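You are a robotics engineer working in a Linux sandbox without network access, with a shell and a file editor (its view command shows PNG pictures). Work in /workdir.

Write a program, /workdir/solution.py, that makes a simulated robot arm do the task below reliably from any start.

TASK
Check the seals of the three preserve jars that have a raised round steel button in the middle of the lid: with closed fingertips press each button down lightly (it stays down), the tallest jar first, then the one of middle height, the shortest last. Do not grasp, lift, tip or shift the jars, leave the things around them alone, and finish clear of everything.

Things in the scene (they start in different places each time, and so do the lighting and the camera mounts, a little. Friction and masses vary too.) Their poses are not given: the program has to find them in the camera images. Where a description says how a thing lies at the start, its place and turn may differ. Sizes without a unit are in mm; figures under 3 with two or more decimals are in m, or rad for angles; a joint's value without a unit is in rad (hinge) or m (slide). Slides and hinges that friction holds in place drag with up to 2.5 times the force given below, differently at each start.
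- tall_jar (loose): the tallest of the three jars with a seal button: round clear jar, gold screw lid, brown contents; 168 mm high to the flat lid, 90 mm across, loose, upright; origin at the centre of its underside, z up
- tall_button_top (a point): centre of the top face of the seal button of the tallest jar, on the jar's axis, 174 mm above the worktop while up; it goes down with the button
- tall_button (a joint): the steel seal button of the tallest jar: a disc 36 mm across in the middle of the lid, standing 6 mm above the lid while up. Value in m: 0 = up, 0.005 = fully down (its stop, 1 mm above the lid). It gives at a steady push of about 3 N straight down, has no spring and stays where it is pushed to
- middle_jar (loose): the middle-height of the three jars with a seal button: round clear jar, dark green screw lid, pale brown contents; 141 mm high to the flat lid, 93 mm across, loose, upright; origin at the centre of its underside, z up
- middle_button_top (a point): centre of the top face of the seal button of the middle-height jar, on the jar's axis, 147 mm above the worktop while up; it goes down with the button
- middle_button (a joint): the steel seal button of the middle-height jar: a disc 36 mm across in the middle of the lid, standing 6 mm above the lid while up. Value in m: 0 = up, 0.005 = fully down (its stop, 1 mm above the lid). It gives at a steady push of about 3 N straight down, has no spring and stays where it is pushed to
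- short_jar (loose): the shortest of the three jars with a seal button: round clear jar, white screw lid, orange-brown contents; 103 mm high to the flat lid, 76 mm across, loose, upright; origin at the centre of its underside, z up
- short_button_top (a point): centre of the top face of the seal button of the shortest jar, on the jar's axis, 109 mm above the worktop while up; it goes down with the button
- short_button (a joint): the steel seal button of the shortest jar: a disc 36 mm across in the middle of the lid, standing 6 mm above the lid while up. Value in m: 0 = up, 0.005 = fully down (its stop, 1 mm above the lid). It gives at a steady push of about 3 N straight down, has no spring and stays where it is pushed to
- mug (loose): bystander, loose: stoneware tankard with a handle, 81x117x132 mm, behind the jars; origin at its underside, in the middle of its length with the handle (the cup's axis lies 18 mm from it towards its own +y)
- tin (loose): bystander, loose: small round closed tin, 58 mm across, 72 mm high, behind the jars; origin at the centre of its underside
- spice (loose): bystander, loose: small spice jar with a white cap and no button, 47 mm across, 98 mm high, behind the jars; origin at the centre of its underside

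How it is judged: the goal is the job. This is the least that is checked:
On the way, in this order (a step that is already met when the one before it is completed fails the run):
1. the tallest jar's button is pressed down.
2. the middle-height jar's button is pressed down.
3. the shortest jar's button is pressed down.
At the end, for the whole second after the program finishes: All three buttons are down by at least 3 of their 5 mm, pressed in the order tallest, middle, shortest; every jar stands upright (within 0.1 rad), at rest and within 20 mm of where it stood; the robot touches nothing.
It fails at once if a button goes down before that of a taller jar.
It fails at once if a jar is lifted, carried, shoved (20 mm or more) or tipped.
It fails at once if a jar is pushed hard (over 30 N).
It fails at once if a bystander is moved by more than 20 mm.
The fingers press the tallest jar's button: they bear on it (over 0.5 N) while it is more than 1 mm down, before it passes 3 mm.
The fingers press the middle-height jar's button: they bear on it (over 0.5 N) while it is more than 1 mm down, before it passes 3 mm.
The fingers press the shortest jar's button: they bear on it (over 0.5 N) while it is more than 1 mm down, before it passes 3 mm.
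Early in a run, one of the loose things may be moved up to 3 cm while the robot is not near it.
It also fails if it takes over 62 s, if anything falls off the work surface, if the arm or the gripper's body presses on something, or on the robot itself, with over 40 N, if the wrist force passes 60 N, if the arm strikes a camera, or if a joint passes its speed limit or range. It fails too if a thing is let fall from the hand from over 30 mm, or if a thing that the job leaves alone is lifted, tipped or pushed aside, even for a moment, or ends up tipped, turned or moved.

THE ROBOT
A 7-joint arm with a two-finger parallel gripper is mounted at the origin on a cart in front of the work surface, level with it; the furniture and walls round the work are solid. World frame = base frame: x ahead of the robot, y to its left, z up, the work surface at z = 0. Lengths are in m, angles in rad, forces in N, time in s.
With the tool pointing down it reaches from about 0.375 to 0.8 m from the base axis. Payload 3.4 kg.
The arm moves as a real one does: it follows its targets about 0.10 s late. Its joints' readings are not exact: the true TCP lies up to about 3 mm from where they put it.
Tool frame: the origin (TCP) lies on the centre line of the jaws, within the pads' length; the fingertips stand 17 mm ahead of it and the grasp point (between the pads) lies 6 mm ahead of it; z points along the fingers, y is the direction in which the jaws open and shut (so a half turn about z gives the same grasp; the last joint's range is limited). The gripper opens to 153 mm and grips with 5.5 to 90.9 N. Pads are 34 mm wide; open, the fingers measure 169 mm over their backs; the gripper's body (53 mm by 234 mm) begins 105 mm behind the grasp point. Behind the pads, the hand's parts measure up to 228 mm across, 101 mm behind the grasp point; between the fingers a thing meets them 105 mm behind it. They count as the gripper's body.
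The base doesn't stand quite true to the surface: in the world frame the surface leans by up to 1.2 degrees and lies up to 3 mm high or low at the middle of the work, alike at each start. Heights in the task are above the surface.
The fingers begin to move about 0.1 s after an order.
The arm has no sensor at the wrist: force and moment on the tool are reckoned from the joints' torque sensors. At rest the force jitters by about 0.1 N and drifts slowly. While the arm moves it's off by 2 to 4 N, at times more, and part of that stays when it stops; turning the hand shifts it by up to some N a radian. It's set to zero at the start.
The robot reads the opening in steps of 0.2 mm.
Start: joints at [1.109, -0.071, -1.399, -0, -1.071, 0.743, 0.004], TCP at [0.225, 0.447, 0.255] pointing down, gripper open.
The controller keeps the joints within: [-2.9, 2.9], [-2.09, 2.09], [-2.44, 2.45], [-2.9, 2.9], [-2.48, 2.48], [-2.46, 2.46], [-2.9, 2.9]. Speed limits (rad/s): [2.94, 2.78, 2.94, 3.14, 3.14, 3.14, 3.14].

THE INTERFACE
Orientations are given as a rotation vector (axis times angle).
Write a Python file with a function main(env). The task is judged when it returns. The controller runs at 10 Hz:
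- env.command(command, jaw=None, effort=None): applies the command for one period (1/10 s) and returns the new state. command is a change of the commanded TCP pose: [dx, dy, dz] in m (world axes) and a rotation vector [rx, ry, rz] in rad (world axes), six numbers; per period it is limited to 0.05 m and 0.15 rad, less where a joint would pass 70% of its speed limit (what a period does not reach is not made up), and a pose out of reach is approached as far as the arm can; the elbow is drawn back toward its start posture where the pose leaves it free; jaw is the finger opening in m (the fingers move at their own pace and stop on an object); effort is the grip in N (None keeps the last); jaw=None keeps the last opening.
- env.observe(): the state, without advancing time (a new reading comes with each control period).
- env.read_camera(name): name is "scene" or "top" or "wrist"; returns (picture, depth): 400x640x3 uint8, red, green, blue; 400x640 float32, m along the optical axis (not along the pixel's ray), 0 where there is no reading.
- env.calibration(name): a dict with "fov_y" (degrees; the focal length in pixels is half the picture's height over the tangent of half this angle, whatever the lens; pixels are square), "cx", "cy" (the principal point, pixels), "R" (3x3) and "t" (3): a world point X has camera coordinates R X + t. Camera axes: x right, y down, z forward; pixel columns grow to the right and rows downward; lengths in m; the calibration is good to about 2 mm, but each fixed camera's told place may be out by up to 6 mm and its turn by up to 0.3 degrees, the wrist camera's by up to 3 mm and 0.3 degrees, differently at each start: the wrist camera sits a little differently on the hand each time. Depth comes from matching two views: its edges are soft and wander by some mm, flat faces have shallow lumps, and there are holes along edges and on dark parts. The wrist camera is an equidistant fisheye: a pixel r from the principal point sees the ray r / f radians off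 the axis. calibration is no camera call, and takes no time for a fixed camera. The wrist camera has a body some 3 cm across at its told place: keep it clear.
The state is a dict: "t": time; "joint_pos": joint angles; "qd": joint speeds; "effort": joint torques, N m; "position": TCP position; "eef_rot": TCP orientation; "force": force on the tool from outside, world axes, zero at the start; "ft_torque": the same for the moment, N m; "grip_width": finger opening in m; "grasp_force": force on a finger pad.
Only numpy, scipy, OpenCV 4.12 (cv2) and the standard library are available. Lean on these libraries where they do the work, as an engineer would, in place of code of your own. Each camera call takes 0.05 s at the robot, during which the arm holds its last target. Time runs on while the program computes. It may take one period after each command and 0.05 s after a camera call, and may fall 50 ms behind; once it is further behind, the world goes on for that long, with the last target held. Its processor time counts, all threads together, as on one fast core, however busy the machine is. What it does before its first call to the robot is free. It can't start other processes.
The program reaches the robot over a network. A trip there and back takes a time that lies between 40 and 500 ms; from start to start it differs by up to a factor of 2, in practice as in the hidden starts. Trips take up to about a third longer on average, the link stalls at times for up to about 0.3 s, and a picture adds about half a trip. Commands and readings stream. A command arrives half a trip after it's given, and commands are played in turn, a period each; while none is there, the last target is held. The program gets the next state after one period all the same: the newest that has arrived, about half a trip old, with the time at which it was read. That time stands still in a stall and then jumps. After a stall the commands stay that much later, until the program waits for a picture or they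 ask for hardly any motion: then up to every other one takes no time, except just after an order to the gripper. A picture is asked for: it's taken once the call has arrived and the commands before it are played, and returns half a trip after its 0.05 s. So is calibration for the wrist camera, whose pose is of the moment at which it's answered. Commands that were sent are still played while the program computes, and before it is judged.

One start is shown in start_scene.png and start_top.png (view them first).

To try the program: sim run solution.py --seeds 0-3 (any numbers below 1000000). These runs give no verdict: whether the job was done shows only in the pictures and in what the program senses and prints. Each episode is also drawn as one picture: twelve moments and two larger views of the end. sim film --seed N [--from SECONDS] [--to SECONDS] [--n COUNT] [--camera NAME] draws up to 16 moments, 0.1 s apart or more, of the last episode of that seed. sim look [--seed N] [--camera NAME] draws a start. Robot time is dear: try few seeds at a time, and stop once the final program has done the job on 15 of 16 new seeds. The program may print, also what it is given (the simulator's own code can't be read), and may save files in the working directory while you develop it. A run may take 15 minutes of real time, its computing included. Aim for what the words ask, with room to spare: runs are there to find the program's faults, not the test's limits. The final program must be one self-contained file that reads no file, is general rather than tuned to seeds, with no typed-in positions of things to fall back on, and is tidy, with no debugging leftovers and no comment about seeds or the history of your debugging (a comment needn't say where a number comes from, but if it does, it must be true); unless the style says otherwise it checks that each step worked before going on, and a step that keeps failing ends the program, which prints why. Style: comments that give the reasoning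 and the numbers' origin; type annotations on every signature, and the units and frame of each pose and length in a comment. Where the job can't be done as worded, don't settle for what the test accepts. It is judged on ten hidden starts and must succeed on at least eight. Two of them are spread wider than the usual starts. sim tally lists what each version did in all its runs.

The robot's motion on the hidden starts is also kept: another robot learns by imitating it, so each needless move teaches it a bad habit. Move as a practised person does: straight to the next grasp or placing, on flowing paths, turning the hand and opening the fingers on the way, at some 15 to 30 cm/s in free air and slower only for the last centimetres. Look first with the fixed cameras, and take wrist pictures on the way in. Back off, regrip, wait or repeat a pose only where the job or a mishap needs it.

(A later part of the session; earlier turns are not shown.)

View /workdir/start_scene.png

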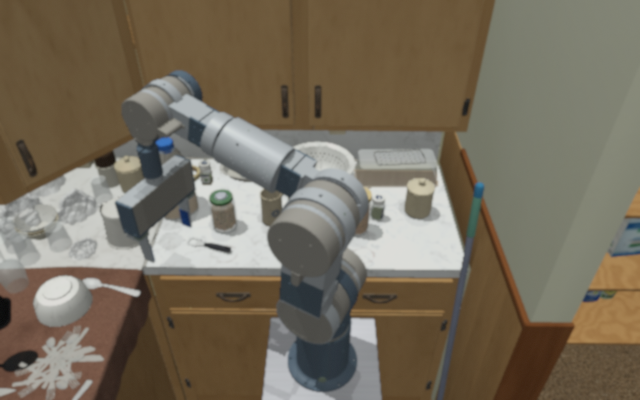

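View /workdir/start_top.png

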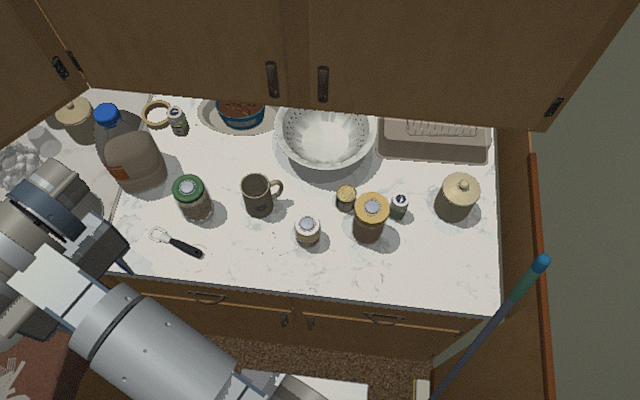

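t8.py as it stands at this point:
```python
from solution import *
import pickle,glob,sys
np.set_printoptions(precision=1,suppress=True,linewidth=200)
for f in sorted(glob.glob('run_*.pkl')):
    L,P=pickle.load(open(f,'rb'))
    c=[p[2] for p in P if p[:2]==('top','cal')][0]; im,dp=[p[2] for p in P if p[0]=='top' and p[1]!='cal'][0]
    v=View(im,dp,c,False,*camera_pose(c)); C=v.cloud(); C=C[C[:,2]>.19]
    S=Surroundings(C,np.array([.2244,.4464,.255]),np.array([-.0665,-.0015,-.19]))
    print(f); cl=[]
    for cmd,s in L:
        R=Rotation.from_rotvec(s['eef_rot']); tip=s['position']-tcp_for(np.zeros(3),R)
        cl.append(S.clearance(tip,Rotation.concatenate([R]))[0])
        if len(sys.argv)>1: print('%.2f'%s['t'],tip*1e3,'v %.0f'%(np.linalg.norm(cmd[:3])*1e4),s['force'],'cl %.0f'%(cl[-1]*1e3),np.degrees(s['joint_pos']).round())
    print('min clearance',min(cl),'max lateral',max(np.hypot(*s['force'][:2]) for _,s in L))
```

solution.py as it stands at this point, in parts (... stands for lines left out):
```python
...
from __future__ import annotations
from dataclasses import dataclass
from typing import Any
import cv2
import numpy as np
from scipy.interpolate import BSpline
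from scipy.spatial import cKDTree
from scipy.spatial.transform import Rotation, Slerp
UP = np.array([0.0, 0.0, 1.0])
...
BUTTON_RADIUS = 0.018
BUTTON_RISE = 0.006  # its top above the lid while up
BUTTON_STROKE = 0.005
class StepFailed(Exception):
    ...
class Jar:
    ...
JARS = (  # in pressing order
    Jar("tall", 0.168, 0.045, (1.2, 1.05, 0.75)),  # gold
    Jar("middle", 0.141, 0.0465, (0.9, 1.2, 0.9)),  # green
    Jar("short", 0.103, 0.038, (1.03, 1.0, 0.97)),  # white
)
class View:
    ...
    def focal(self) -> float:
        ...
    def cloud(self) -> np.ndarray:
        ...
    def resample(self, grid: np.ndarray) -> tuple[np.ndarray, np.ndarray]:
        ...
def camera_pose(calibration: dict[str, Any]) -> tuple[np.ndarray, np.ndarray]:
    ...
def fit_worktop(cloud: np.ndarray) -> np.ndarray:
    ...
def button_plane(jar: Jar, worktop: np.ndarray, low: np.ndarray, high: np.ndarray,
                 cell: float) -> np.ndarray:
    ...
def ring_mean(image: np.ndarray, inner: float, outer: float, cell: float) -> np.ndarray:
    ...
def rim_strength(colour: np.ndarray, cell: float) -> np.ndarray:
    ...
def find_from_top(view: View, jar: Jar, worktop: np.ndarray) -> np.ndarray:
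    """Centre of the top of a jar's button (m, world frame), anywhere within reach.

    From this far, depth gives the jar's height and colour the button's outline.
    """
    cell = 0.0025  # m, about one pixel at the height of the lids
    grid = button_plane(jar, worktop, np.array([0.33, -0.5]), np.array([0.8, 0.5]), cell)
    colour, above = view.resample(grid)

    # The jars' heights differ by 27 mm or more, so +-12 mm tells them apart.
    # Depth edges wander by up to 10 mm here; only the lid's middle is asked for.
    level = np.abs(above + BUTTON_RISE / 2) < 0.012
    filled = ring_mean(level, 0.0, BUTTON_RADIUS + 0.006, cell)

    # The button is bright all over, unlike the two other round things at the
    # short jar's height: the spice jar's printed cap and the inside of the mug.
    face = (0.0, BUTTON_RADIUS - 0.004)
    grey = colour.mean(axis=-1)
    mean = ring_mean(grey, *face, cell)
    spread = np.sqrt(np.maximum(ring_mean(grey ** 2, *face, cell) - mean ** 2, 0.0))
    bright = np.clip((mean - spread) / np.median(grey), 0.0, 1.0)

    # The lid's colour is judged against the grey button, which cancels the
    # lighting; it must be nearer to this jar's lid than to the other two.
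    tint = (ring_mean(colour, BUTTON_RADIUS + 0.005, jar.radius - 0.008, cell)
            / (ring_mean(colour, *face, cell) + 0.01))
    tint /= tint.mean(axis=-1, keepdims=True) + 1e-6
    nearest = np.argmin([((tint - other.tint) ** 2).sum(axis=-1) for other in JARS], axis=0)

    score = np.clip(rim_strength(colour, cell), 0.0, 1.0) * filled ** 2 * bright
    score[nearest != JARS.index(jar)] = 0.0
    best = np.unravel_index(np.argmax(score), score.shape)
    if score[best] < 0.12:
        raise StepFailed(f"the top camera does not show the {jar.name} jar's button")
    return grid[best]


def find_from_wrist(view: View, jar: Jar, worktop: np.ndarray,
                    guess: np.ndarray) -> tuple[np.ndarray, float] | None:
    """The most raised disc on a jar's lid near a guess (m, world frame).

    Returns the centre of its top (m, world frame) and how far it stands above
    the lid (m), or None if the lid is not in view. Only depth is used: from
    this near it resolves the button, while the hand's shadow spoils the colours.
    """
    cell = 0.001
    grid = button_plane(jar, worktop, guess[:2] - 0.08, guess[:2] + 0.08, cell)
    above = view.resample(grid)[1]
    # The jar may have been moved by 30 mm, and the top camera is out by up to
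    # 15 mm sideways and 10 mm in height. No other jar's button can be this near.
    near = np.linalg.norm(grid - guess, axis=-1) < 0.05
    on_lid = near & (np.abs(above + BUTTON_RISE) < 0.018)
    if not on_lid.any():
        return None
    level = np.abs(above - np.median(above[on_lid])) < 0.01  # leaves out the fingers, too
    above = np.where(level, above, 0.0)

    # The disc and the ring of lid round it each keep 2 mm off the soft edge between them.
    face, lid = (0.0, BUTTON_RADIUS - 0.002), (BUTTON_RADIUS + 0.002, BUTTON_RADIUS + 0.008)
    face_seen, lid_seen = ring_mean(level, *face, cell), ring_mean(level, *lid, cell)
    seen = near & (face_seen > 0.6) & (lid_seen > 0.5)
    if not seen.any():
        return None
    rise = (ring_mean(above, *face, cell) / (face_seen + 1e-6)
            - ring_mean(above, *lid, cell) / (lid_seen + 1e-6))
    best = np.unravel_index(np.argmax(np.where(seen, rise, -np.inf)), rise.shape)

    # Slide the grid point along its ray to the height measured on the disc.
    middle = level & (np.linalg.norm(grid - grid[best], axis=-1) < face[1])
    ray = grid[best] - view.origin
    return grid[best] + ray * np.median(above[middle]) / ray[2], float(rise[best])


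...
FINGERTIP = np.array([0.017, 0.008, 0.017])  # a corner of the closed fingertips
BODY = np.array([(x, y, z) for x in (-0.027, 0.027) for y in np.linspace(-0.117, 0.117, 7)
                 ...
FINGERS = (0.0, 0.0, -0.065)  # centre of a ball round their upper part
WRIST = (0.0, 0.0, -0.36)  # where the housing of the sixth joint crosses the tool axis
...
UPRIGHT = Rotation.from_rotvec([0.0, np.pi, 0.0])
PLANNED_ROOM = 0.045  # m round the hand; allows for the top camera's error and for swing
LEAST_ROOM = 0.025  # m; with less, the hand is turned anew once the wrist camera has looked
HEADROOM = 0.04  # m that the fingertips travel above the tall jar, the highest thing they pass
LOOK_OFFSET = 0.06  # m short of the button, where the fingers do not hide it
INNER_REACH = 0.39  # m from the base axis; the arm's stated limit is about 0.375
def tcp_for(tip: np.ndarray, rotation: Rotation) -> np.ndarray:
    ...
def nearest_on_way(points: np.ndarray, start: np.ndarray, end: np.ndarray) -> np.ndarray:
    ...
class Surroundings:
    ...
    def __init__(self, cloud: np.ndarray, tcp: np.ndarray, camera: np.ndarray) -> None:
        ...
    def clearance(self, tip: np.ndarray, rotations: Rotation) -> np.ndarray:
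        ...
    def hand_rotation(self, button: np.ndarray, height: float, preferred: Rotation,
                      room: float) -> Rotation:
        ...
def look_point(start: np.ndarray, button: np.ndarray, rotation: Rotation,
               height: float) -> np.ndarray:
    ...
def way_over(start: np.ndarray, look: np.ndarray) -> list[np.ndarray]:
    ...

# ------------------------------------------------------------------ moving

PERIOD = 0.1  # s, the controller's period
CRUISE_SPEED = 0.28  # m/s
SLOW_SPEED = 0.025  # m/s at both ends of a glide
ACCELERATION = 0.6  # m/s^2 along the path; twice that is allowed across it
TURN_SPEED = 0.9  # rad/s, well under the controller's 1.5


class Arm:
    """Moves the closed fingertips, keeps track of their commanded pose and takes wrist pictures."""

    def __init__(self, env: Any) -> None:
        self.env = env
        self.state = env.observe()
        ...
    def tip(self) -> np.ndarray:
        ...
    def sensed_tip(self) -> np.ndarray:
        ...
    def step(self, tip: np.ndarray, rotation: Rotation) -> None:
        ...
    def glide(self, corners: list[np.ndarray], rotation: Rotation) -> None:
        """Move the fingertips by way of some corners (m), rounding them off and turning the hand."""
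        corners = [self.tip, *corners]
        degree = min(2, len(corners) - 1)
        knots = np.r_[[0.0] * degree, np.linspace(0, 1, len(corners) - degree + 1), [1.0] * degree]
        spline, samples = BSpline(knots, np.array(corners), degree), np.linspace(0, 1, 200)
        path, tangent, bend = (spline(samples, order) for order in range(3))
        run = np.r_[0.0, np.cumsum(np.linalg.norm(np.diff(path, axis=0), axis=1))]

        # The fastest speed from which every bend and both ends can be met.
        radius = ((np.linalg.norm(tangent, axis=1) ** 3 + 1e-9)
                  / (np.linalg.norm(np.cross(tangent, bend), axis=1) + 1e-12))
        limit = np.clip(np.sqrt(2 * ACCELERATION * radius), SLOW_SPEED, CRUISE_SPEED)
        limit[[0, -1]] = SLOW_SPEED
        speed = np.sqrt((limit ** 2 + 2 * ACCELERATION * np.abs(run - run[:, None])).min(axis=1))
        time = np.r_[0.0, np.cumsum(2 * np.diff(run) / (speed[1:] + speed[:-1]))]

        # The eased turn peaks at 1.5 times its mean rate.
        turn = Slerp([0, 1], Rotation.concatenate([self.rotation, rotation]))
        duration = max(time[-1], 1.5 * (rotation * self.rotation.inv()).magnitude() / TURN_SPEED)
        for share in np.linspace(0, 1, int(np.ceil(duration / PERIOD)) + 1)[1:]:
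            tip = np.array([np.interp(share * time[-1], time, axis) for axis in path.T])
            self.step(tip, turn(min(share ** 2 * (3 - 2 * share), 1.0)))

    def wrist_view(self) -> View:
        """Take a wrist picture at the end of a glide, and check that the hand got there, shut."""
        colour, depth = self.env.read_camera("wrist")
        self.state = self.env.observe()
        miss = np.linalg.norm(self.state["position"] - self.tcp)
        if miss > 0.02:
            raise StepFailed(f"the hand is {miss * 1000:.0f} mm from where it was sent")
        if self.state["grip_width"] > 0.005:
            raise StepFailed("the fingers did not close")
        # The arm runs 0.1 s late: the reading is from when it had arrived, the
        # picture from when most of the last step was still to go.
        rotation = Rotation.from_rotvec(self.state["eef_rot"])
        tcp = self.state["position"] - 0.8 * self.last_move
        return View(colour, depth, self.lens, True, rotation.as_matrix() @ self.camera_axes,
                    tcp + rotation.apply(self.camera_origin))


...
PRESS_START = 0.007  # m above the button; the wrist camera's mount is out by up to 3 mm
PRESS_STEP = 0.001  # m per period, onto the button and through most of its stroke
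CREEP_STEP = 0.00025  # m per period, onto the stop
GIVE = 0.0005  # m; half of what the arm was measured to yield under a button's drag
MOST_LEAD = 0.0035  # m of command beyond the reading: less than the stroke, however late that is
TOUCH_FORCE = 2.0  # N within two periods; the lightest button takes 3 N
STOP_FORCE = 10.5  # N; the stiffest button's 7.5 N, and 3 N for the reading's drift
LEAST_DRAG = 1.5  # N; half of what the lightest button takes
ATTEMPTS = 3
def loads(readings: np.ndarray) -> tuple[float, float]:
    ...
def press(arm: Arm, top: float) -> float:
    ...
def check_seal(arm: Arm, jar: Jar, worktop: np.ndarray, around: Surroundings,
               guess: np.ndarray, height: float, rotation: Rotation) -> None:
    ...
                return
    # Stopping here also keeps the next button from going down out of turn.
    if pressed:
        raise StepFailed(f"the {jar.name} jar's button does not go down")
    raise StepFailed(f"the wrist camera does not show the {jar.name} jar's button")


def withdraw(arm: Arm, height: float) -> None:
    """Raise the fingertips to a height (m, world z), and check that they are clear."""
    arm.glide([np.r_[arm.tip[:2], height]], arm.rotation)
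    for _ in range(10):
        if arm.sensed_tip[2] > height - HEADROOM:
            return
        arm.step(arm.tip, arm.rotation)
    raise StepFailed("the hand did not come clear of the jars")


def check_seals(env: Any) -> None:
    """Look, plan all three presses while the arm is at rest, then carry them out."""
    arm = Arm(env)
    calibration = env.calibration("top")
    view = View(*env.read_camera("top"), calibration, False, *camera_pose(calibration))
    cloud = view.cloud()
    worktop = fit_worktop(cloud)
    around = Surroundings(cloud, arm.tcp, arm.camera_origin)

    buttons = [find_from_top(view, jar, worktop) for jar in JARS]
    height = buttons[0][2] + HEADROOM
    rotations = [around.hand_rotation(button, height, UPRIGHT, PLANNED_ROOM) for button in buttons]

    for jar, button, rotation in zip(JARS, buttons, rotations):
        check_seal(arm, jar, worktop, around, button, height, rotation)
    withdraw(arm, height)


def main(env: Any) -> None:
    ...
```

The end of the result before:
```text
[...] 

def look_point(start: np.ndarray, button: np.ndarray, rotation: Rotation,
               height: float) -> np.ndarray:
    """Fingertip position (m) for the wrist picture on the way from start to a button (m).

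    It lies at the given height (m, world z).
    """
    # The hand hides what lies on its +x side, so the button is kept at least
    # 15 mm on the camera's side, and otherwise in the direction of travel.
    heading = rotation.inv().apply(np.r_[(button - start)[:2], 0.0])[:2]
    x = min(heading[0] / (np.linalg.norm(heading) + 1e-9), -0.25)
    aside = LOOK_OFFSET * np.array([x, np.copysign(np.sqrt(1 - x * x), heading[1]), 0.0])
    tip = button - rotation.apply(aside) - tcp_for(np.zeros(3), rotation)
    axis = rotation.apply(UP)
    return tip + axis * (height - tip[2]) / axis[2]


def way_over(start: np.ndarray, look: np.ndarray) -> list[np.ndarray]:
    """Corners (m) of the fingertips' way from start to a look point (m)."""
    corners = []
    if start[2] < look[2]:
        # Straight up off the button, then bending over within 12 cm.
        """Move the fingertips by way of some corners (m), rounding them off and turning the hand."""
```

```bash
cd /workdir; python3 - <<'E'
s=open('solution.py').read()
def rep(a,b):
    global s
    assert s.count(a)==1,a
    s=s.replace(a,b)
a=s.index("    def wrist_view"); b=s.index("        return View(colour, depth, self.lens")
s=s[:a]+'''    def catch_up(self, lag: float) -> None:
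        """Check that the hand follows: if it trails by more than lag (m), wait for it to arrive."""
        for _ in range(12):
            if np.linalg.norm(self.state["position"] - self.tcp) < lag:
                return
            self.step(self.tip, self.rotation)
            lag = 0.005  # m; at rest the arm was measured up to 3 mm off its command
        raise StepFailed(f"the hand did not get to {self.tcp.round(3)}")

    def wrist_view(self) -> View:
        """Take a wrist picture at the end of a glide, and check that the fingers are shut."""
        self.catch_up(USUAL_LAG)
        colour, depth = self.env.read_camera("wrist")
        self.state = self.env.observe()
        if self.state["grip_width"] > 0.005:
            raise StepFailed("the fingers did not close")
        # The arm runs 0.1 s late, so the picture is from when most of the last step
        # was still to go. The height is as read, since that shows the arm's sag.
        rotation = Rotation.from_rotvec(self.state["eef_rot"])
        tcp = np.r_[self.tcp[:2], self.state["position"][2]] - 0.8 * self.last_move
'''+s[b:]
rep('''under the controller's 1.5
''','''under the controller's 1.5
USUAL_LAG = 0.027  # m; a glide's last reading trails by two steps, 17 mm, and by more after a stall
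''')
a=s.index("def withdraw("); b=s.index("def check_seals(")
s=s[:a]+s[b:]
rep("    withdraw(arm, height)\n",'''
    # Finish with the fingertips above all three jars.
    arm.glide([np.r_[arm.tip[:2], height]], arm.rotation)
    arm.catch_up(USUAL_LAG)
''')
rep("Move the fingertips by way of some corners (m), rounding them off and turning the hand.","Move the fingertips along some corners (m), rounding them off and turning the hand.")
rep("    if score[best] < 0.12:\n","    if score[best] < 0.15:  # measured: buttons score about 0.4 or more, other things about 0.1\n")
rep("    cell = 0.001\n","    cell = 0.001  # m, about one pixel from the look point\n")
open('solution.py','w').write(s)
E
awk 'length>100' solution.py; sed -n 330,560p solution.py; sim run solution.py --seeds 100-103
```

```text
        # Straight up off the button, then bending over within 12 cm.
        start = np.r_[start[:2], look[2]]
        share = min(0.5, 0.12 / (np.linalg.norm(look - start) + 1e-9))
        corners += [start, start + share * (look - start)]
    inner = nearest_on_way(np.zeros(3), start, look)
    radius = np.hypot(*inner[:2])
    if not corners and radius < INNER_REACH:
        # Swing round the base; the rounded path gets half as far out as its corner.
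        corners.append(np.r_[inner[:2] * (2 * INNER_REACH / radius - 1), inner[2]])
    return [*corners, look]


# ------------------------------------------------------------------ moving

PERIOD = 0.1  # s, the controller's period
CRUISE_SPEED = 0.28  # m/s
SLOW_SPEED = 0.025  # m/s at both ends of a glide
ACCELERATION = 0.6  # m/s^2 along the path; twice that is allowed across it
TURN_SPEED = 0.9  # rad/s, well under the controller's 1.5
USUAL_LAG = 0.027  # m; a glide's last reading trails by two steps, 17 mm, and by more after a stall


class Arm:
    """Moves the closed fingertips, keeps track of their commanded pose and takes wrist pictures."""

    def __init__(self, env: Any) -> None:
        self.env = env
        self.state = env.observe()
        self.tcp = np.array(self.state["position"])  # commanded, m, world frame
        self.rotation = Rotation.from_rotvec(self.state["eef_rot"])  # commanded
        self.last_move = np.zeros(3)  # m, the TCP's latest commanded step
        self.closing = False
        # The camera's mount (tool frame, m) is read once, while the arm is at
        # rest; asking with each picture would halt the arm for another trip.
        self.lens = env.calibration("wrist")
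        axes, origin = camera_pose(self.lens)
        self.camera_axes = self.rotation.inv().as_matrix() @ axes
        self.camera_origin = self.rotation.inv().apply(origin - self.tcp)

    @property
    def tip(self) -> np.ndarray:
        """Commanded position (m) of the lowest part of the fingertips."""
        return self.tcp - tcp_for(np.zeros(3), self.rotation)

    @property
    def sensed_tip(self) -> np.ndarray:
        """Position (m) of the lowest part of the fingertips in the newest reading."""
        return self.state["position"] - tcp_for(np.zeros(3), self.rotation)

    def step(self, tip: np.ndarray, rotation: Rotation) -> None:
        """Command one period's move to a fingertip position (m); the first also shuts the jaws."""
        tcp = tcp_for(tip, rotation)
        self.last_move = tcp - self.tcp
        change = np.r_[self.last_move, (rotation * self.rotation.inv()).as_rotvec()]
        grip = {} if self.closing else {"jaw": 0.0, "effort": 20.0}
        self.state = self.env.command(change, **grip)
        self.tcp, self.rotation, self.closing = tcp, rotation, True

    def glide(self, corners: list[np.ndarray], rotation: Rotation) -> None:
        """Move the fingertips along some corners (m), rounding them off and turning the hand."""
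        corners = [self.tip, *corners]
        degree = min(2, len(corners) - 1)
        knots = np.r_[[0.0] * degree, np.linspace(0, 1, len(corners) - degree + 1), [1.0] * degree]
        spline, samples = BSpline(knots, np.array(corners), degree), np.linspace(0, 1, 200)
        path, tangent, bend = (spline(samples, order) for order in range(3))
        run = np.r_[0.0, np.cumsum(np.linalg.norm(np.diff(path, axis=0), axis=1))]

        # The fastest speed from which every bend and both ends can be met.
        radius = ((np.linalg.norm(tangent, axis=1) ** 3 + 1e-9)
                  / (np.linalg.norm(np.cross(tangent, bend), axis=1) + 1e-12))
        limit = np.clip(np.sqrt(2 * ACCELERATION * radius), SLOW_SPEED, CRUISE_SPEED)
        limit[[0, -1]] = SLOW_SPEED
        speed = np.sqrt((limit ** 2 + 2 * ACCELERATION * np.abs(run - run[:, None])).min(axis=1))
        time = np.r_[0.0, np.cumsum(2 * np.diff(run) / (speed[1:] + speed[:-1]))]

        # The eased turn peaks at 1.5 times its mean rate.
        turn = Slerp([0, 1], Rotation.concatenate([self.rotation, rotation]))
        duration = max(time[-1], 1.5 * (rotation * self.rotation.inv()).magnitude() / TURN_SPEED)
        for share in np.linspace(0, 1, int(np.ceil(duration / PERIOD)) + 1)[1:]:
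            tip = np.array([np.interp(share * time[-1], time, axis) for axis in path.T])
            self.step(tip, turn(min(share ** 2 * (3 - 2 * share), 1.0)))

    def catch_up(self, lag: float) -> None:
        """Check that the hand follows: if it trails by more than lag (m), wait for it to arrive."""
        for _ in range(12):
            if np.linalg.norm(self.state["position"] - self.tcp) < lag:
                return
            self.step(self.tip, self.rotation)
            lag = 0.005  # m; at rest the arm was measured up to 3 mm off its command
        raise StepFailed(f"the hand did not get to {self.tcp.round(3)}")

    def wrist_view(self) -> View:
        """Take a wrist picture at the end of a glide, and check that the fingers are shut."""
        self.catch_up(USUAL_LAG)
        colour, depth = self.env.read_camera("wrist")
        self.state = self.env.observe()
        if self.state["grip_width"] > 0.005:
            raise StepFailed("the fingers did not close")
        # The arm runs 0.1 s late, so the picture is from when most of the last step
        # was still to go. The height is as read, since that shows the arm's sag.
        rotation = Rotation.from_rotvec(self.state["eef_rot"])
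        tcp = np.r_[self.tcp[:2], self.state["position"][2]] - 0.8 * self.last_move
        return View(colour, depth, self.lens, True, rotation.as_matrix() @ self.camera_axes,
                    tcp + rotation.apply(self.camera_origin))


# ---------------------------------------------------------------- pressing

# Measured: against the stop the force grows by about 11 N per commanded mm,
# and it is read some two periods after the command. The stop must therefore
# be met in small steps to stay far below the jar's limit of 30 N.
PRESS_START = 0.007  # m above the button; the wrist camera's mount is out by up to 3 mm
PRESS_STEP = 0.001  # m per period, onto the button and through most of its stroke
CREEP_STEP = 0.00025  # m per period, onto the stop
GIVE = 0.0005  # m; half of what the arm was measured to yield under a button's drag
MOST_LEAD = 0.0035  # m of command beyond the reading: less than the stroke, however late that is
TOUCH_FORCE = 2.0  # N within two periods; the lightest button takes 3 N
STOP_FORCE = 10.5  # N; the stiffest button's 7.5 N, and 3 N for the reading's drift
LEAST_DRAG = 1.5  # N; half of what the lightest button takes
ATTEMPTS = 3


def loads(readings: np.ndarray) -> tuple[float, float]:
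    """The force now and the drag over the stroke before it (N), net of the reading's offset.

    readings has a row of fingertip height (m, world z) and upward force (N) per period.
    """
    above, force = readings[:, 0] - readings[-1, 0], readings[:, 1]
    # The offset shifts with every move, so it is taken from the latest readings
    # more than a stroke higher up, where the fingertips cannot have been touching.
    free = force[above > BUTTON_STROKE + 0.0012][-3:]
    if not len(free):
        free = force[:1]
    stroke = force[(above > 0.0005) & (above < BUTTON_STROKE - 0.001)]
    drag = np.median(stroke) - np.median(free) if len(stroke) else 0.0
    return float(force[-1] - free.max()), float(drag)


def press(arm: Arm, top: float) -> float:
    """Push straight down to the stop of a button whose top was seen at a height (m, world z).

    Returns the drag (N) over the stroke that led to the stop, or 0 if none was met.
    Fingertips that land on the bare lid meet a stop too, but no drag before it.
    """
    safe = top - 0.002  # m; above the stop even if the button was seen 3 mm too low
    readings: list[tuple[float, float]] = []
    touch = None  # m, world z; it only sets the pace, because drift can mimic a touch
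    read_at = None
    for _ in range(100):
        if arm.state["t"] == read_at:
            arm.step(arm.tip, arm.rotation)  # the link has stalled: do not push blind
            continue
        read_at, height, force = arm.state["t"], arm.sensed_tip[2], arm.state["force"][2]
        readings.append((height, force))
        load, drag = loads(np.array(readings))
        if load > STOP_FORCE:
            return drag
        if height < top - BUTTON_RISE - 0.005:
            break  # below where even the lid could be

        jump = force - min(earlier for _, earlier in readings[-3:])
        if touch is None and height < top + 0.0035 and jump > TOUCH_FORCE:
            touch = height
        if touch is not None:
            step = np.clip(arm.tip[2] - (touch - BUTTON_STROKE - GIVE), CREEP_STEP, PRESS_STEP)
        elif height > top - 0.003:
            step = max(PRESS_STEP, 0.3 * (arm.tip[2] - safe))
        else:
            step = PRESS_STEP / 2  # the touch is overdue, so what comes next may be rigid
        allowed = arm.tip[2] - min(height - MOST_LEAD, safe)
        arm.step(arm.tip - UP * np.clip(allowed, 0.0, step), arm.rotation)
    return 0.0


def check_seal(arm: Arm, jar: Jar, worktop: np.ndarray, around: Surroundings,
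               guess: np.ndarray, height: float, rotation: Rotation) -> None:
    """Go to a jar's button, look at it and press it down.

    guess (m) is where the top camera saw it; height (m, world z) and rotation
    are those planned for the way there.
    """
    start, button, pressed = arm.tip, guess, False
    for attempt in range(ATTEMPTS + 1):  # the last round only looks at the last press's result
        # Should a look or a press fail, the next picture is taken from higher up.
        look = look_point(start, button, rotation, height + 0.02 * attempt)
        arm.glide(way_over(arm.tip, look), rotation)
        sighting = find_from_wrist(arm.wrist_view(), jar, worktop, button)
        if sighting is None:
            continue
        centre, rise = sighting
        if rise < BUTTON_RISE / 2:  # a raised button stands 6 mm above the lid, a pressed one 1 mm
            if pressed:
                print(f"The {jar.name} jar's button is seen to be down.")
                return
        elif attempt < ATTEMPTS:
            button, pressed = centre, True
            rotation = around.hand_rotation(button, height, rotation, LEAST_ROOM)
            arm.glide([np.r_[button[:2], look[2]], button + PRESS_START * UP], rotation)
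            drag = press(arm, button[2])
            if drag > LEAST_DRAG:
                print(f"The {jar.name} jar's button gave at {drag:.1f} N and stopped "
                      f"{(button[2] - arm.sensed_tip[2]) * 1000:.1f} mm below its seen top, "
                      f"{np.linalg.norm(button - guess) * 1000:.0f} mm from the first estimate.")
                return
    # Stopping here also keeps the next button from going down out of turn.
    if pressed:
        raise StepFailed(f"the {jar.name} jar's button does not go down")
    raise StepFailed(f"the wrist camera does not show the {jar.name} jar's button")


def check_seals(env: Any) -> None:
    """Look, plan all three presses while the arm is at rest, then carry them out."""
    arm = Arm(env)
    calibration = env.calibration("top")
    view = View(*env.read_camera("top"), calibration, False, *camera_pose(calibration))
    cloud = view.cloud()
    worktop = fit_worktop(cloud)
    around = Surroundings(cloud, arm.tcp, arm.camera_origin)

    buttons = [find_from_top(view, jar, worktop) for jar in JARS]
    height = buttons[0][2] + HEADROOM
    rotations = [around.hand_rotation(button, height, UPRIGHT, PLANNED_ROOM) for button in buttons]

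    for jar, button, rotation in zip(JARS, buttons, rotations):
        check_seal(arm, jar, worktop, around, button, height, rotation)

    # Finish with the fingertips above all three jars.
    arm.glide([np.r_[arm.tip[:2], height]], arm.rotation)
    arm.catch_up(USUAL_LAG)


seed 100: ran (15.82 s, 0.16 s of it while the program computed)
  peaks (forces smoothed over 0.04 s; joint_speed as a share of its limit): {'wrist_N': 14.37, 'joint_speed': 0.24}
  printed:
    The tall jar's button gave at 5.0 N and stopped 4.4 mm below its seen top, 11 mm from the first estimate.
    The middle jar's button gave at 5.6 N and stopped 2.9 mm below its seen top, 13 mm from the first estimate.
    The short jar's button gave at 3.2 N and stopped 3.7 mm below its seen top, 14 mm from the first estimate.
seed 101: ran (19.98 s, 0.25 s of it while the program computed)
  peaks (forces smoothed over 0.04 s; joint_speed as a share of its limit): {'wrist_N': 14.83, 'joint_speed': 0.21}
  printed:
    The tall jar's button gave at 6.2 N and stopped 5.5 mm below its seen top, 3 mm from the first estimate.
    The middle jar's button gave at 4.9 N and stopped 3.7 mm below its seen top, 6 mm from the first estimate.
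    The short jar's button gave at 6.5 N and stopped 4.4 mm below its seen top, 4 mm from the first estimate.
seed 102: ran (15.58 s, 0.21 s of it while the program computed)
  peaks (forces smoothed over 0.04 s; joint_speed as a share of its limit): {'wrist_N': 17.11, 'joint_speed': 0.2}
  printed:
    The tall jar's button gave at 2.6 N and stopped 3.0 mm below its seen top, 13 mm from the first estimate.
    The middle jar's button gave at 8.0 N and stopped 1.1 mm below its seen top, 16 mm from the first estimate.
    The short jar's button gave at 6.8 N and stopped -1.0 mm below its seen top, 15 mm from the first estimate.
seed 103: ran (17.64 s, 0.26 s of it while the program computed)
  peaks (forces smoothed over 0.04 s; joint_speed as a share of its limit): {'wrist_N': 16.48, 'joint_speed': 0.24}
  printed:
    The tall jar's button gave at 8.1 N and stopped 4.6 mm below its seen top, 14 mm from the first estimate.
    The middle jar's button gave at 3.6 N and stopped 3.2 mm below its seen top, 15 mm from the first estimate.
    The short jar's button gave at 4.0 N and stopped 4.9 mm below its seen top, 18 mm from the first estimate.
seed 100 drawn, picture: /workdir/pics/film_27_100.png
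seed 101 drawn, picture: /workdir/pics/film_27_101.png
seed 102 drawn, picture: /workdir/pics/film_27_102.png
seed 103 drawn, picture: /workdir/pics/film_27_103.png
4 run
```

```bash
cd /workdir; rm -f run_*; cat > verify.py <<'E'

_cs=check_seal; done=[]; _fw=find_from_wrist; _pr=press
def find_from_wrist(v,j,w,g):
    r=_fw(v,j,w,g); print('see',j.name,r[0].round(4),'rise %.1f'%(r[1]*1e3),'guess',g.round(4)); return r
def press(arm,top):
    print('press tip',arm.tip.round(4),'lean',np.degrees(np.arccos(-arm.rotation.apply(UP)[2])).round())
    r=_pr(arm,top); print('  stop at',arm.sensed_tip.round(4)); return r
def check_seal(arm,jar,worktop,around,guess,height,rotation):
    start=arm.tip
    _cs(arm,jar,worktop,around,guess,height,rotation); done.append((jar,arm.tip,arm.rotation,start))
    if len(done)==3:
        for j,b,r,st in done[::-1]:
            arm.glide(way_over(arm.tip,look_point(st,b,r,height)),r)
            find_from_wrist(arm.wrist_view(),j,worktop,b)
        arm.step(arm.tip+.001*UP,r); height
E
sed -i 's/arm.step(arm.tip+.001\*UP,r); height/raise StepFailed("verified")/' verify.py; cat solution.py verify.py wrap.py > dev.py; sim run dev.py --seeds 102; python3 t8.py v | cut -c1-62 | awk '$1<15'
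```

View /workdir/pics/film_27_102.png

```text
seed 102: ran (19.03 s, 0.21 s of it while the program computed)
  peaks (forces smoothed over 0.04 s; joint_speed as a share of its limit): {'wrist_N': 17.11, 'joint_speed': 0.2}
  printed:
    see tall [ 0.6241 -0.0511  0.1665] rise 5.2 guess [ 0.63   -0.045   0.1757]
    press tip [ 0.6241 -0.0511  0.1735] lean 20.0
      stop at [ 0.6249 -0.0506  0.1635]
    The tall jar's button gave at 2.6 N and stopped 3.0 mm below its seen top, 13 mm from the first estimate.
    see middle [ 0.4874 -0.173   0.1416] rise 5.4 guess [ 0.4975 -0.165   0.1502]
    press tip [ 0.4874 -0.173   0.1486] lean 0.0
      stop at [ 0.4886 -0.1728  0.1405]
    The middle jar's button gave at 8.0 N and stopped 1.1 mm below its seen top, 16 mm from the first estimate.
    see short [0.5471 0.1982 0.096 ] rise 5.7 guess [0.545  0.205  0.1087]
    press tip [0.5471 0.1982 0.103 ] lean 0.0
      stop at [0.5485 0.1987 0.097 ]
    The short jar's button gave at 6.8 N and stopped -1.0 mm below its seen top, 15 mm from the first estimate.
    see short [0.5538 0.1899 0.0917] rise 1.5 guess [0.5471 0.1982 0.0937]
    see middle [ 0.49   -0.1552  0.1358] rise 0.7 guess [ 0.4874 -0.173   0.1378]
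    see tall [ 0.6246 -0.0747  0.1623] rise 0.6 guess [ 0.6241 -0.0511  0.1611]
    Stopped: verified.
seed 102 drawn, picture: /workdir/pics/film_28_102.png
1 run
0.53 [224.6 446.8 237.8] v 53 [ 0.   0.1 -0. ] cl 45 [ 64.  -4
0.62 [224.8 446.6 237.8] v 110 [-0.5  0.6 -0.1] cl 45 [ 63.  -
0.74 [228.2 442.1 237.8] v 169 [-1.2  1.1  0.5] cl 45 [ 63.  -
0.84 [235.2 432.8 237.5] v 228 [0.6 1.6 0.2] cl 45 [ 62.  -5. 
0.94 [246.  418.6 236.8] v 275 [ 0.4 -0.2  1.8] cl 45 [ 60.  -
1.02 [257.4 403.4 236.1] v 282 [-0.1  1.9  0.9] cl 45 [ 58.  -
1.14 [276.2 378.7 234.9] v 285 [-0.3  1.6 -0.5] cl 45 [ 55. -1
1.23 [291.1 358.9 233.9] v 287 [-0.4  0.6  1. ] cl 45 [ 52. -1
1.34 [308.4 336.4 232.8] v 287 [-1.4  1.8  0.6] cl 45 [ 49. -1
1.43 [323.6 316.5 231.8] v 287 [0.4 0.9 0.9] cl 45 [ 47. -15. 
1.53 [340.3 294.4 230.7] v 286 [ 0.5 -0.4 -2.3] cl 45 [ 44. -1
1.62 [355.4 274.3 229.7] v 285 [-0.9  0.3 -0.4] cl 45 [ 41. -1
1.74 [374.7 248.8 228.4] v 284 [0.2 1.6 0.4] cl 45 [ 37. -20. 
1.84 [390.9 226.6 227.2] v 282 [-0.4  0.9  0. ] cl 45 [ 34. -2
1.94 [407.2 204.6 226.1] v 281 [-0.3  2.   0. ] cl 45 [ 30. -2
2.04 [423.7 182.7 225. ] v 279 [-0.9  0.7  1.4] cl 45 [ 27. -2
2.14 [440.2 160.8 223.8] v 277 [-0.3  0.7 -0.9] cl 45 [ 24. -2
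2.24 [456.8 138.8 222.9] v 276 [-0.2  0.8 -0.6] cl 45 [ 21. -2
2.34 [473.6 116.5 222.2] v 274 [-0.4  1.   0.2] cl 45 [ 18. -2
2.44 [489.8  94.6 220.8] v 270 [-0.2  1.5 -0.5] cl 45 [ 14. -2
2.54 [505.9  72.7 219.2] v 225 [-0.8  1.   0.5] cl 45 [ 11. -2
2.63 [520.6  53.1 218.2] v 167 [ 0.7  0.1 -0.5] cl 45 [  9. -2
2.74 [535.7  32.7 217.1] v 110 [-0.5  1.5  0.3] cl 45 [  6. -1
2.83 [545.3  19.8 216.4] v 53 [-0.7  0.9  0.9] cl 45 [  4. -18
3.17 [557.9   7.6 216.3] v 52 [-0.8 -0.4  0.6] cl 45 [  3. -16
3.27 [559.1   7.8 216.6] v 108 [-1.4  0.   0.7] cl 45 [  3. -1
3.37 [563.6   4.7 216.9] v 163 [-0.5  1.4  0.4] cl 45 [  2. -1
3.46 [571.7  -2.4 216.6] v 219 [-0.2  2.3  0.2] cl 45 [  1. -1
3.57 [586.  -15.2 214.9] v 218 [-1.   1.7  2.3] cl 45 [ -1. -1
3.65 [599.4 -27.1 211.4] v 162 [0.6 1.9 0.5] cl 45 [ -2.  -9. 
3.76 [615.1 -41.7 202.1] v 107 [0.6 0.3 1. ] cl 45 [ -4.  -6. 
3.86 [622.1 -49.6 190. ] v 52 [ 1.3 -1.3 -0.1] cl 45 [ -5.  -5
3.96 [623.5 -51.1 179.9] v 27 [1.6 1.2 0.7] cl 45 [ -5.  -4. -
4.06 [622.7 -50.8 173.4] v 19 [-0.5  0.7  0.9] cl 45 [ -5.  -4
4.11 [622.6 -50.6 171.7] v 13 [-0.6  0.8  0.5] cl 45 [ -5.  -4
4.27 [624.4 -50.5 170.7] v 10 [0.4 1.3 1.7] cl 45 [ -5.  -4. -
4.36 [624.9 -50.5 170.3] v 10 [0.9 0.6 1.9] cl 45 [ -5.  -4. -
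4.47 [624.9 -50.5 168.8] v 10 [ 0.4 -0.1  4.8] cl 45 [ -5.  -4
4.56 [624.9 -50.5 167.6] v 1 [ 0.7 -0.1  4.6] cl 45 [ -5.  -4.
4.66 [624.9 -50.5 166.3] v 4 [ 1.5 -0.3  4.2] cl 45 [ -5.  -4.
4.77 [624.8 -50.5 165.6] v 8 [ 2.1 -0.2  4.1] cl 45 [ -5.  -4.
4.87 [624.8 -50.5 165.2] v 3 [ 2.1 -0.4  4.2] cl 45 [ -5.  -4.
4.97 [624.8 -50.5 164.5] v 3 [ 2.9 -0.3  4.6] cl 45 [ -5.  -4.
5.05 [624.7 -50.5 164. ] v 3 [ 3.1 -0.2  4.1] cl 45 [ -5.  -4.
5.15 [624.7 -50.6 163.8] v 3 [2.8 0.8 5.7] cl 45 [ -5.  -4. -9
5.26 [624.8 -50.6 163.7] v 3 [2.4 1.1 6.5] cl 45 [ -5.  -4. -9
5.36 [624.9 -50.6 163.7] v 3 [1.6 1.4 8.5] cl 45 [ -5.  -4. -9
5.47 [624.9 -50.6 163.6] v 3 [ 0.7  1.5 10.2] cl 45 [ -5.  -4.
5.57 [624.9 -50.6 163.5] v 3 [-0.1  1.5 11.8] cl 45 [ -5.  -4.
5.66 [625.  -50.6 163.5] v 3 [-0.8  1.3 13.5] cl 45 [ -5.  -4.
5.74 [625.1 -50.6 163.4] v 48 [-1.1  1.3 14.9] cl 45 [ -5.  -4
5.87 [625.1 -50.6 163.5] v 98 [-0.6  1.4 12.2] cl 45 [ -5.  -4
5.96 [622.9 -50.6 164.5] v 147 [ 1.5  0.3 -1.2] cl 45 [ -5.  -
6.07 [619.5 -50.6 171.8] v 179 [ 0.3  1.4 -2.1] cl 45 [ -5.  -
6.16 [618.1 -51.7 185.1] v 166 [ 3.   2.5 -2.2] cl 45 [ -5.  -
6.27 [612.3 -55.1 203.6] v 211 [1.4 1.2 0.4] cl 45 [ -5.  -0. 
6.37 [600.8 -60.7 215.3] v 250 [ 1.8 -0.9  1.2] cl 45 [ -6.   
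6.46 [583.3 -67.8 217.6] v 248 [3.8 0.5 0.9] cl 45 [ -7.  -0. 
6.56 [558.2 -77.1 215.7] v 219 [ 1.2 -0.   1.3] cl 45 [ -8.  -
6.67 [531.4 -87.  214.8] v 198 [ 1.8  1.9 -1.4] cl 45 [ -9.  -
6.76 [513.1 -94.3 215.4] v 151 [-0.1  0.2 -0.2] cl 45 [-10.  -
6.87 [ 497.5 -100.8  216.3] v 70 [ 1.2  0.8 -0.5] cl 45 [-11. 
7.18 [ 481.9 -106.4  216.4] v 52 [1.4 2.  0.7] cl 45 [-12.  -5
7.28 [ 482.3 -107.2  216.3] v 108 [1.9 3.1 1.5] cl 45 [-12.  -
7.38 [ 482.9 -112.7  216. ] v 164 [0.3 3.5 1.6] cl 45 [-13.  -
7.48 [ 483.9 -124.5  214.7] v 216 [1.2 2.2 0.7] cl 45 [-14.  -
7.58 [ 485.  -139.7  210.5] v 216 [0.3 2.  2.3] cl 45 [-16.  -
7.68 [ 486.4 -158.8  198.1] v 164 [-0.1  0.3  1.9] cl 45 [-18.
7.78 [ 487.  -169.7  179.4] v 108 [ 1.2 -0.6  1. ] cl 45 [-19.
7.88 [ 486.8 -172.5  161.4] v 52 [ 0.4  0.4 -0.3] cl 45 [-19. 
7.98 [ 486.6 -172.4  150.9] v 27 [ 1.   1.4 -0.5] cl 45 [-19. 
8.07 [ 486.8 -172.4  147.9] v 19 [ 1.9  1.7 -0.5] cl 45 [-19. 
8.18 [ 487.3 -172.6  147.3] v 13 [0.8 1.6 0. ] cl 45 [-19.  -1
8.28 [ 487.4 -172.6  146.1] v 10 [0.5 1.2 0.3] cl 45 [-19.  -1
8.38 [ 487.4 -172.6  144.6] v 10 [1.2 0.5 7.4] cl 45 [-19.  -1
8.48 [ 487.4 -172.6  143.6] v 10 [ 0.8 -0.4  7.2] cl 45 [-19. 
8.57 [ 487.4 -172.6  142.8] v 1 [ 0.5 -0.6  7. ] cl 45 [-19.  
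8.68 [ 487.4 -172.6  141.8] v 3 [ 0.1 -1.   7.4] cl 45 [-19.  
8.78 [ 487.4 -172.6  141.4] v 3 [ 0.2 -0.9  7.7] cl 45 [-19.  
8.88 [ 487.4 -172.7  141.3] v 3 [-0.3 -0.7  7.9] cl 45 [-19.  
8.98 [ 487.4 -172.6  141.1] v 3 [-0.3 -0.7  8. ] cl 45 [-19.  
9.08 [ 487.4 -172.7  140.8] v 3 [-0.3 -0.9  7.9] cl 45 [-19.  
9.17 [ 487.4 -172.6  140.6] v 3 [ 0.  -0.8  7.7] cl 45 [-19.  
9.28 [ 487.4 -172.7  140.5] v 3 [-0.6 -1.  11.4] cl 45 [-19.  
9.38 [ 487.4 -172.6  140.5] v 53 [-0.9 -1.  12.1] cl 45 [-19. 
9.47 [ 487.4 -172.7  140.5] v 109 [-0.8 -0.8  6.1] cl 45 [-19.
9.57 [ 487.4 -172.3  142.9] v 165 [ 0.8  1.3 -1.4] cl 45 [-19.
9.67 [ 487.3 -171.6  151.5] v 221 [ 0.4  1.8 -1.9] cl 45 [-19.
9.77 [ 487.8 -169.3  168.5] v 233 [-0.1  0.8 -1.1] cl 45 [-19.
9.88 [ 489.2 -160.3  193.5] v 248 [-0.1  0.1  0.2] cl 45 [-18.
9.97 [ 491.2 -145.8  209.9] v 271 [0.7 0.3 0.1] cl 45 [-16.  -
10.08 [ 494.6 -120.8  219.5] v 272 [ 1.9 -0.3  0.2] cl 45 [-13
10.18 [497.7 -96.  220.6] v 272 [ 0.5 -0.7  0.6] cl 45 [-11.  
10.28 [501.4 -66.  219.3] v 272 [-0.4  0.1  0.3] cl 45 [ -7.  
10.38 [504.6 -38.8 218.9] v 272 [ 1.  -0.9 -0.1] cl 45 [ -4.  
10.47 [507.5 -14.  218.8] v 272 [1.  0.5 0.2] cl 45 [ -1.  -3.
10.56 [510.5   8.4 218.9] v 272 [ 0.7 -0.3  0.7] cl 45 [  1.  
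10.68 [514.9  42.1 219. ] v 267 [ 0.7 -0.3  0.1] cl 45 [  5.  
10.78 [518.1  66.8 219. ] v 222 [ 1.4  0.1 -1.4] cl 45 [  8.  
10.88 [521.8  95.  219. ] v 166 [0.7 0.7 0.5] cl 45 [ 10.   1.
10.98 [524.6 117.  219. ] v 108 [1.  1.2 0.7] cl 45 [ 13.   2.
11.07 [526.6 132.2 218.8] v 54 [0.8 1.1 1.8] cl 45 [ 14.   3. 
11.39 [529.6 147.2 216.8] v 53 [ 0.9 -0.2  0.9] cl 45 [ 16.   
11.50 [530.  147.5 216.7] v 111 [ 1.  -0.8  0.6] cl 45 [ 16.  
11.59 [531.5 151.4 216.1] v 168 [-0.5 -0.1 -0.2] cl 45 [ 16.  
11.69 [534.9 161.4 213.6] v 225 [ 0.9 -0.   2.4] cl 45 [ 17.  
11.73 [536.8 166.9 210.9] v 268 [ 0.2 -0.6  3.1] cl 45 [ 17.  
11.73 [536.8 166.9 210.9] v 226 [ 0.2 -0.6  3.1] cl 45 [ 17.  
11.99 [543.1 188.1 180. ] v 169 [ 0.1 -0.4 -2.2] cl 45 [ 19.  
12.10 [544.1 189.7 178.1] v 111 [-0.6 -0.3  2.5] cl 45 [ 19.  
12.19 [546.  194.2 161.9] v 53 [1.4 0.6 3.1] cl 45 [ 20.   9. 
12.30 [546.3 196.9 132.5] v 27 [ 0.7  1.3 -0.7] cl 45 [ 20.  1
12.39 [546.1 197.3 114.1] v 19 [-1.4  1.  -0.9] cl 45 [ 20.  1
12.50 [546.4 197.7 104.7] v 13 [-0.8  1.7 -0.2] cl 45 [ 20.  1
12.60 [546.9 198.3 102.9] v 10 [-0.7  2.1  0.4] cl 45 [ 20.  1
12.70 [547.2 198.7 102.2] v 10 [-0.5  1.4  2.1] cl 45 [ 20.  1
12.80 [547.1 198.6 100.8] v 10 [-1.6  0.9  6.6] cl 45 [ 20.  1
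12.89 [547.1 198.6  99.3] v 1 [-1.   0.7  6.1] cl 45 [ 20.  11
12.98 [547.1 198.6  98.2] v 0 [-0.4  0.3  5.9] cl 45 [ 20.  11
13.09 [547.1 198.7  97.2] v 0 [-0.2  0.4  6.1] cl 45 [ 20.  12
13.20 [547.1 198.6  97. ] v 3 [-2.3 -0.5 17.7] cl 45 [ 20.  12
13.30 [547.1 198.6  97. ] v 49 [-2.3 -0.6 17.7] cl 45 [ 20.  1
13.40 [547.2 198.6  97. ] v 101 [-2.5 -0.7 17.7] cl 45 [ 20.  
13.50 [547.2 198.7  97.2] v 153 [-1.3  0.9  3.3] cl 45 [ 20.  
13.60 [547.  198.3 100.3] v 205 [-0.4  2.  -2.3] cl 45 [ 20.  
13.70 [546.8 198.1 111.1] v 246 [-0.7  0.9 -2.1] cl 45 [ 20.  
13.79 [546.9 198.2 127.4] v 208 [ 0.6  0.5 -1.4] cl 45 [ 20.  
13.90 [546.6 198.1 151.9] v 156 [-0.1  0.4 -0.8] cl 45 [ 20.  
13.99 [546.2 197.2 174.4] v 103 [ 0.9  0.6 -1.7] cl 45 [ 20.  
14.08 [545.6 195.4 194.3] v 69 [-0.2  2.4 -0.9] cl 45 [ 20.   
14.19 [544.7 191.7 210. ] v 115 [ 0.3  0.6 -1. ] cl 45 [ 20.  
14.29 [543.6 186.4 216.4] v 146 [0.3 3.1 0.3] cl 45 [ 19.   8.
14.40 [541.6 177.8 216.6] v 101 [1.5 1.4 0.3] cl 45 [ 18.   7.
14.47 [539.3 169.1 215.3] v 49 [1.3 3.  0. ] cl 45 [ 18.   7. 
14.59 [535.2 153.2 214.6] v 0 [0.7 0.6 0.7] cl 45 [ 16.   5. -
14.70 [532.5 143.  215.6] v 0 [ 1.2  1.2 -1.1] cl 45 [ 15.   4
```

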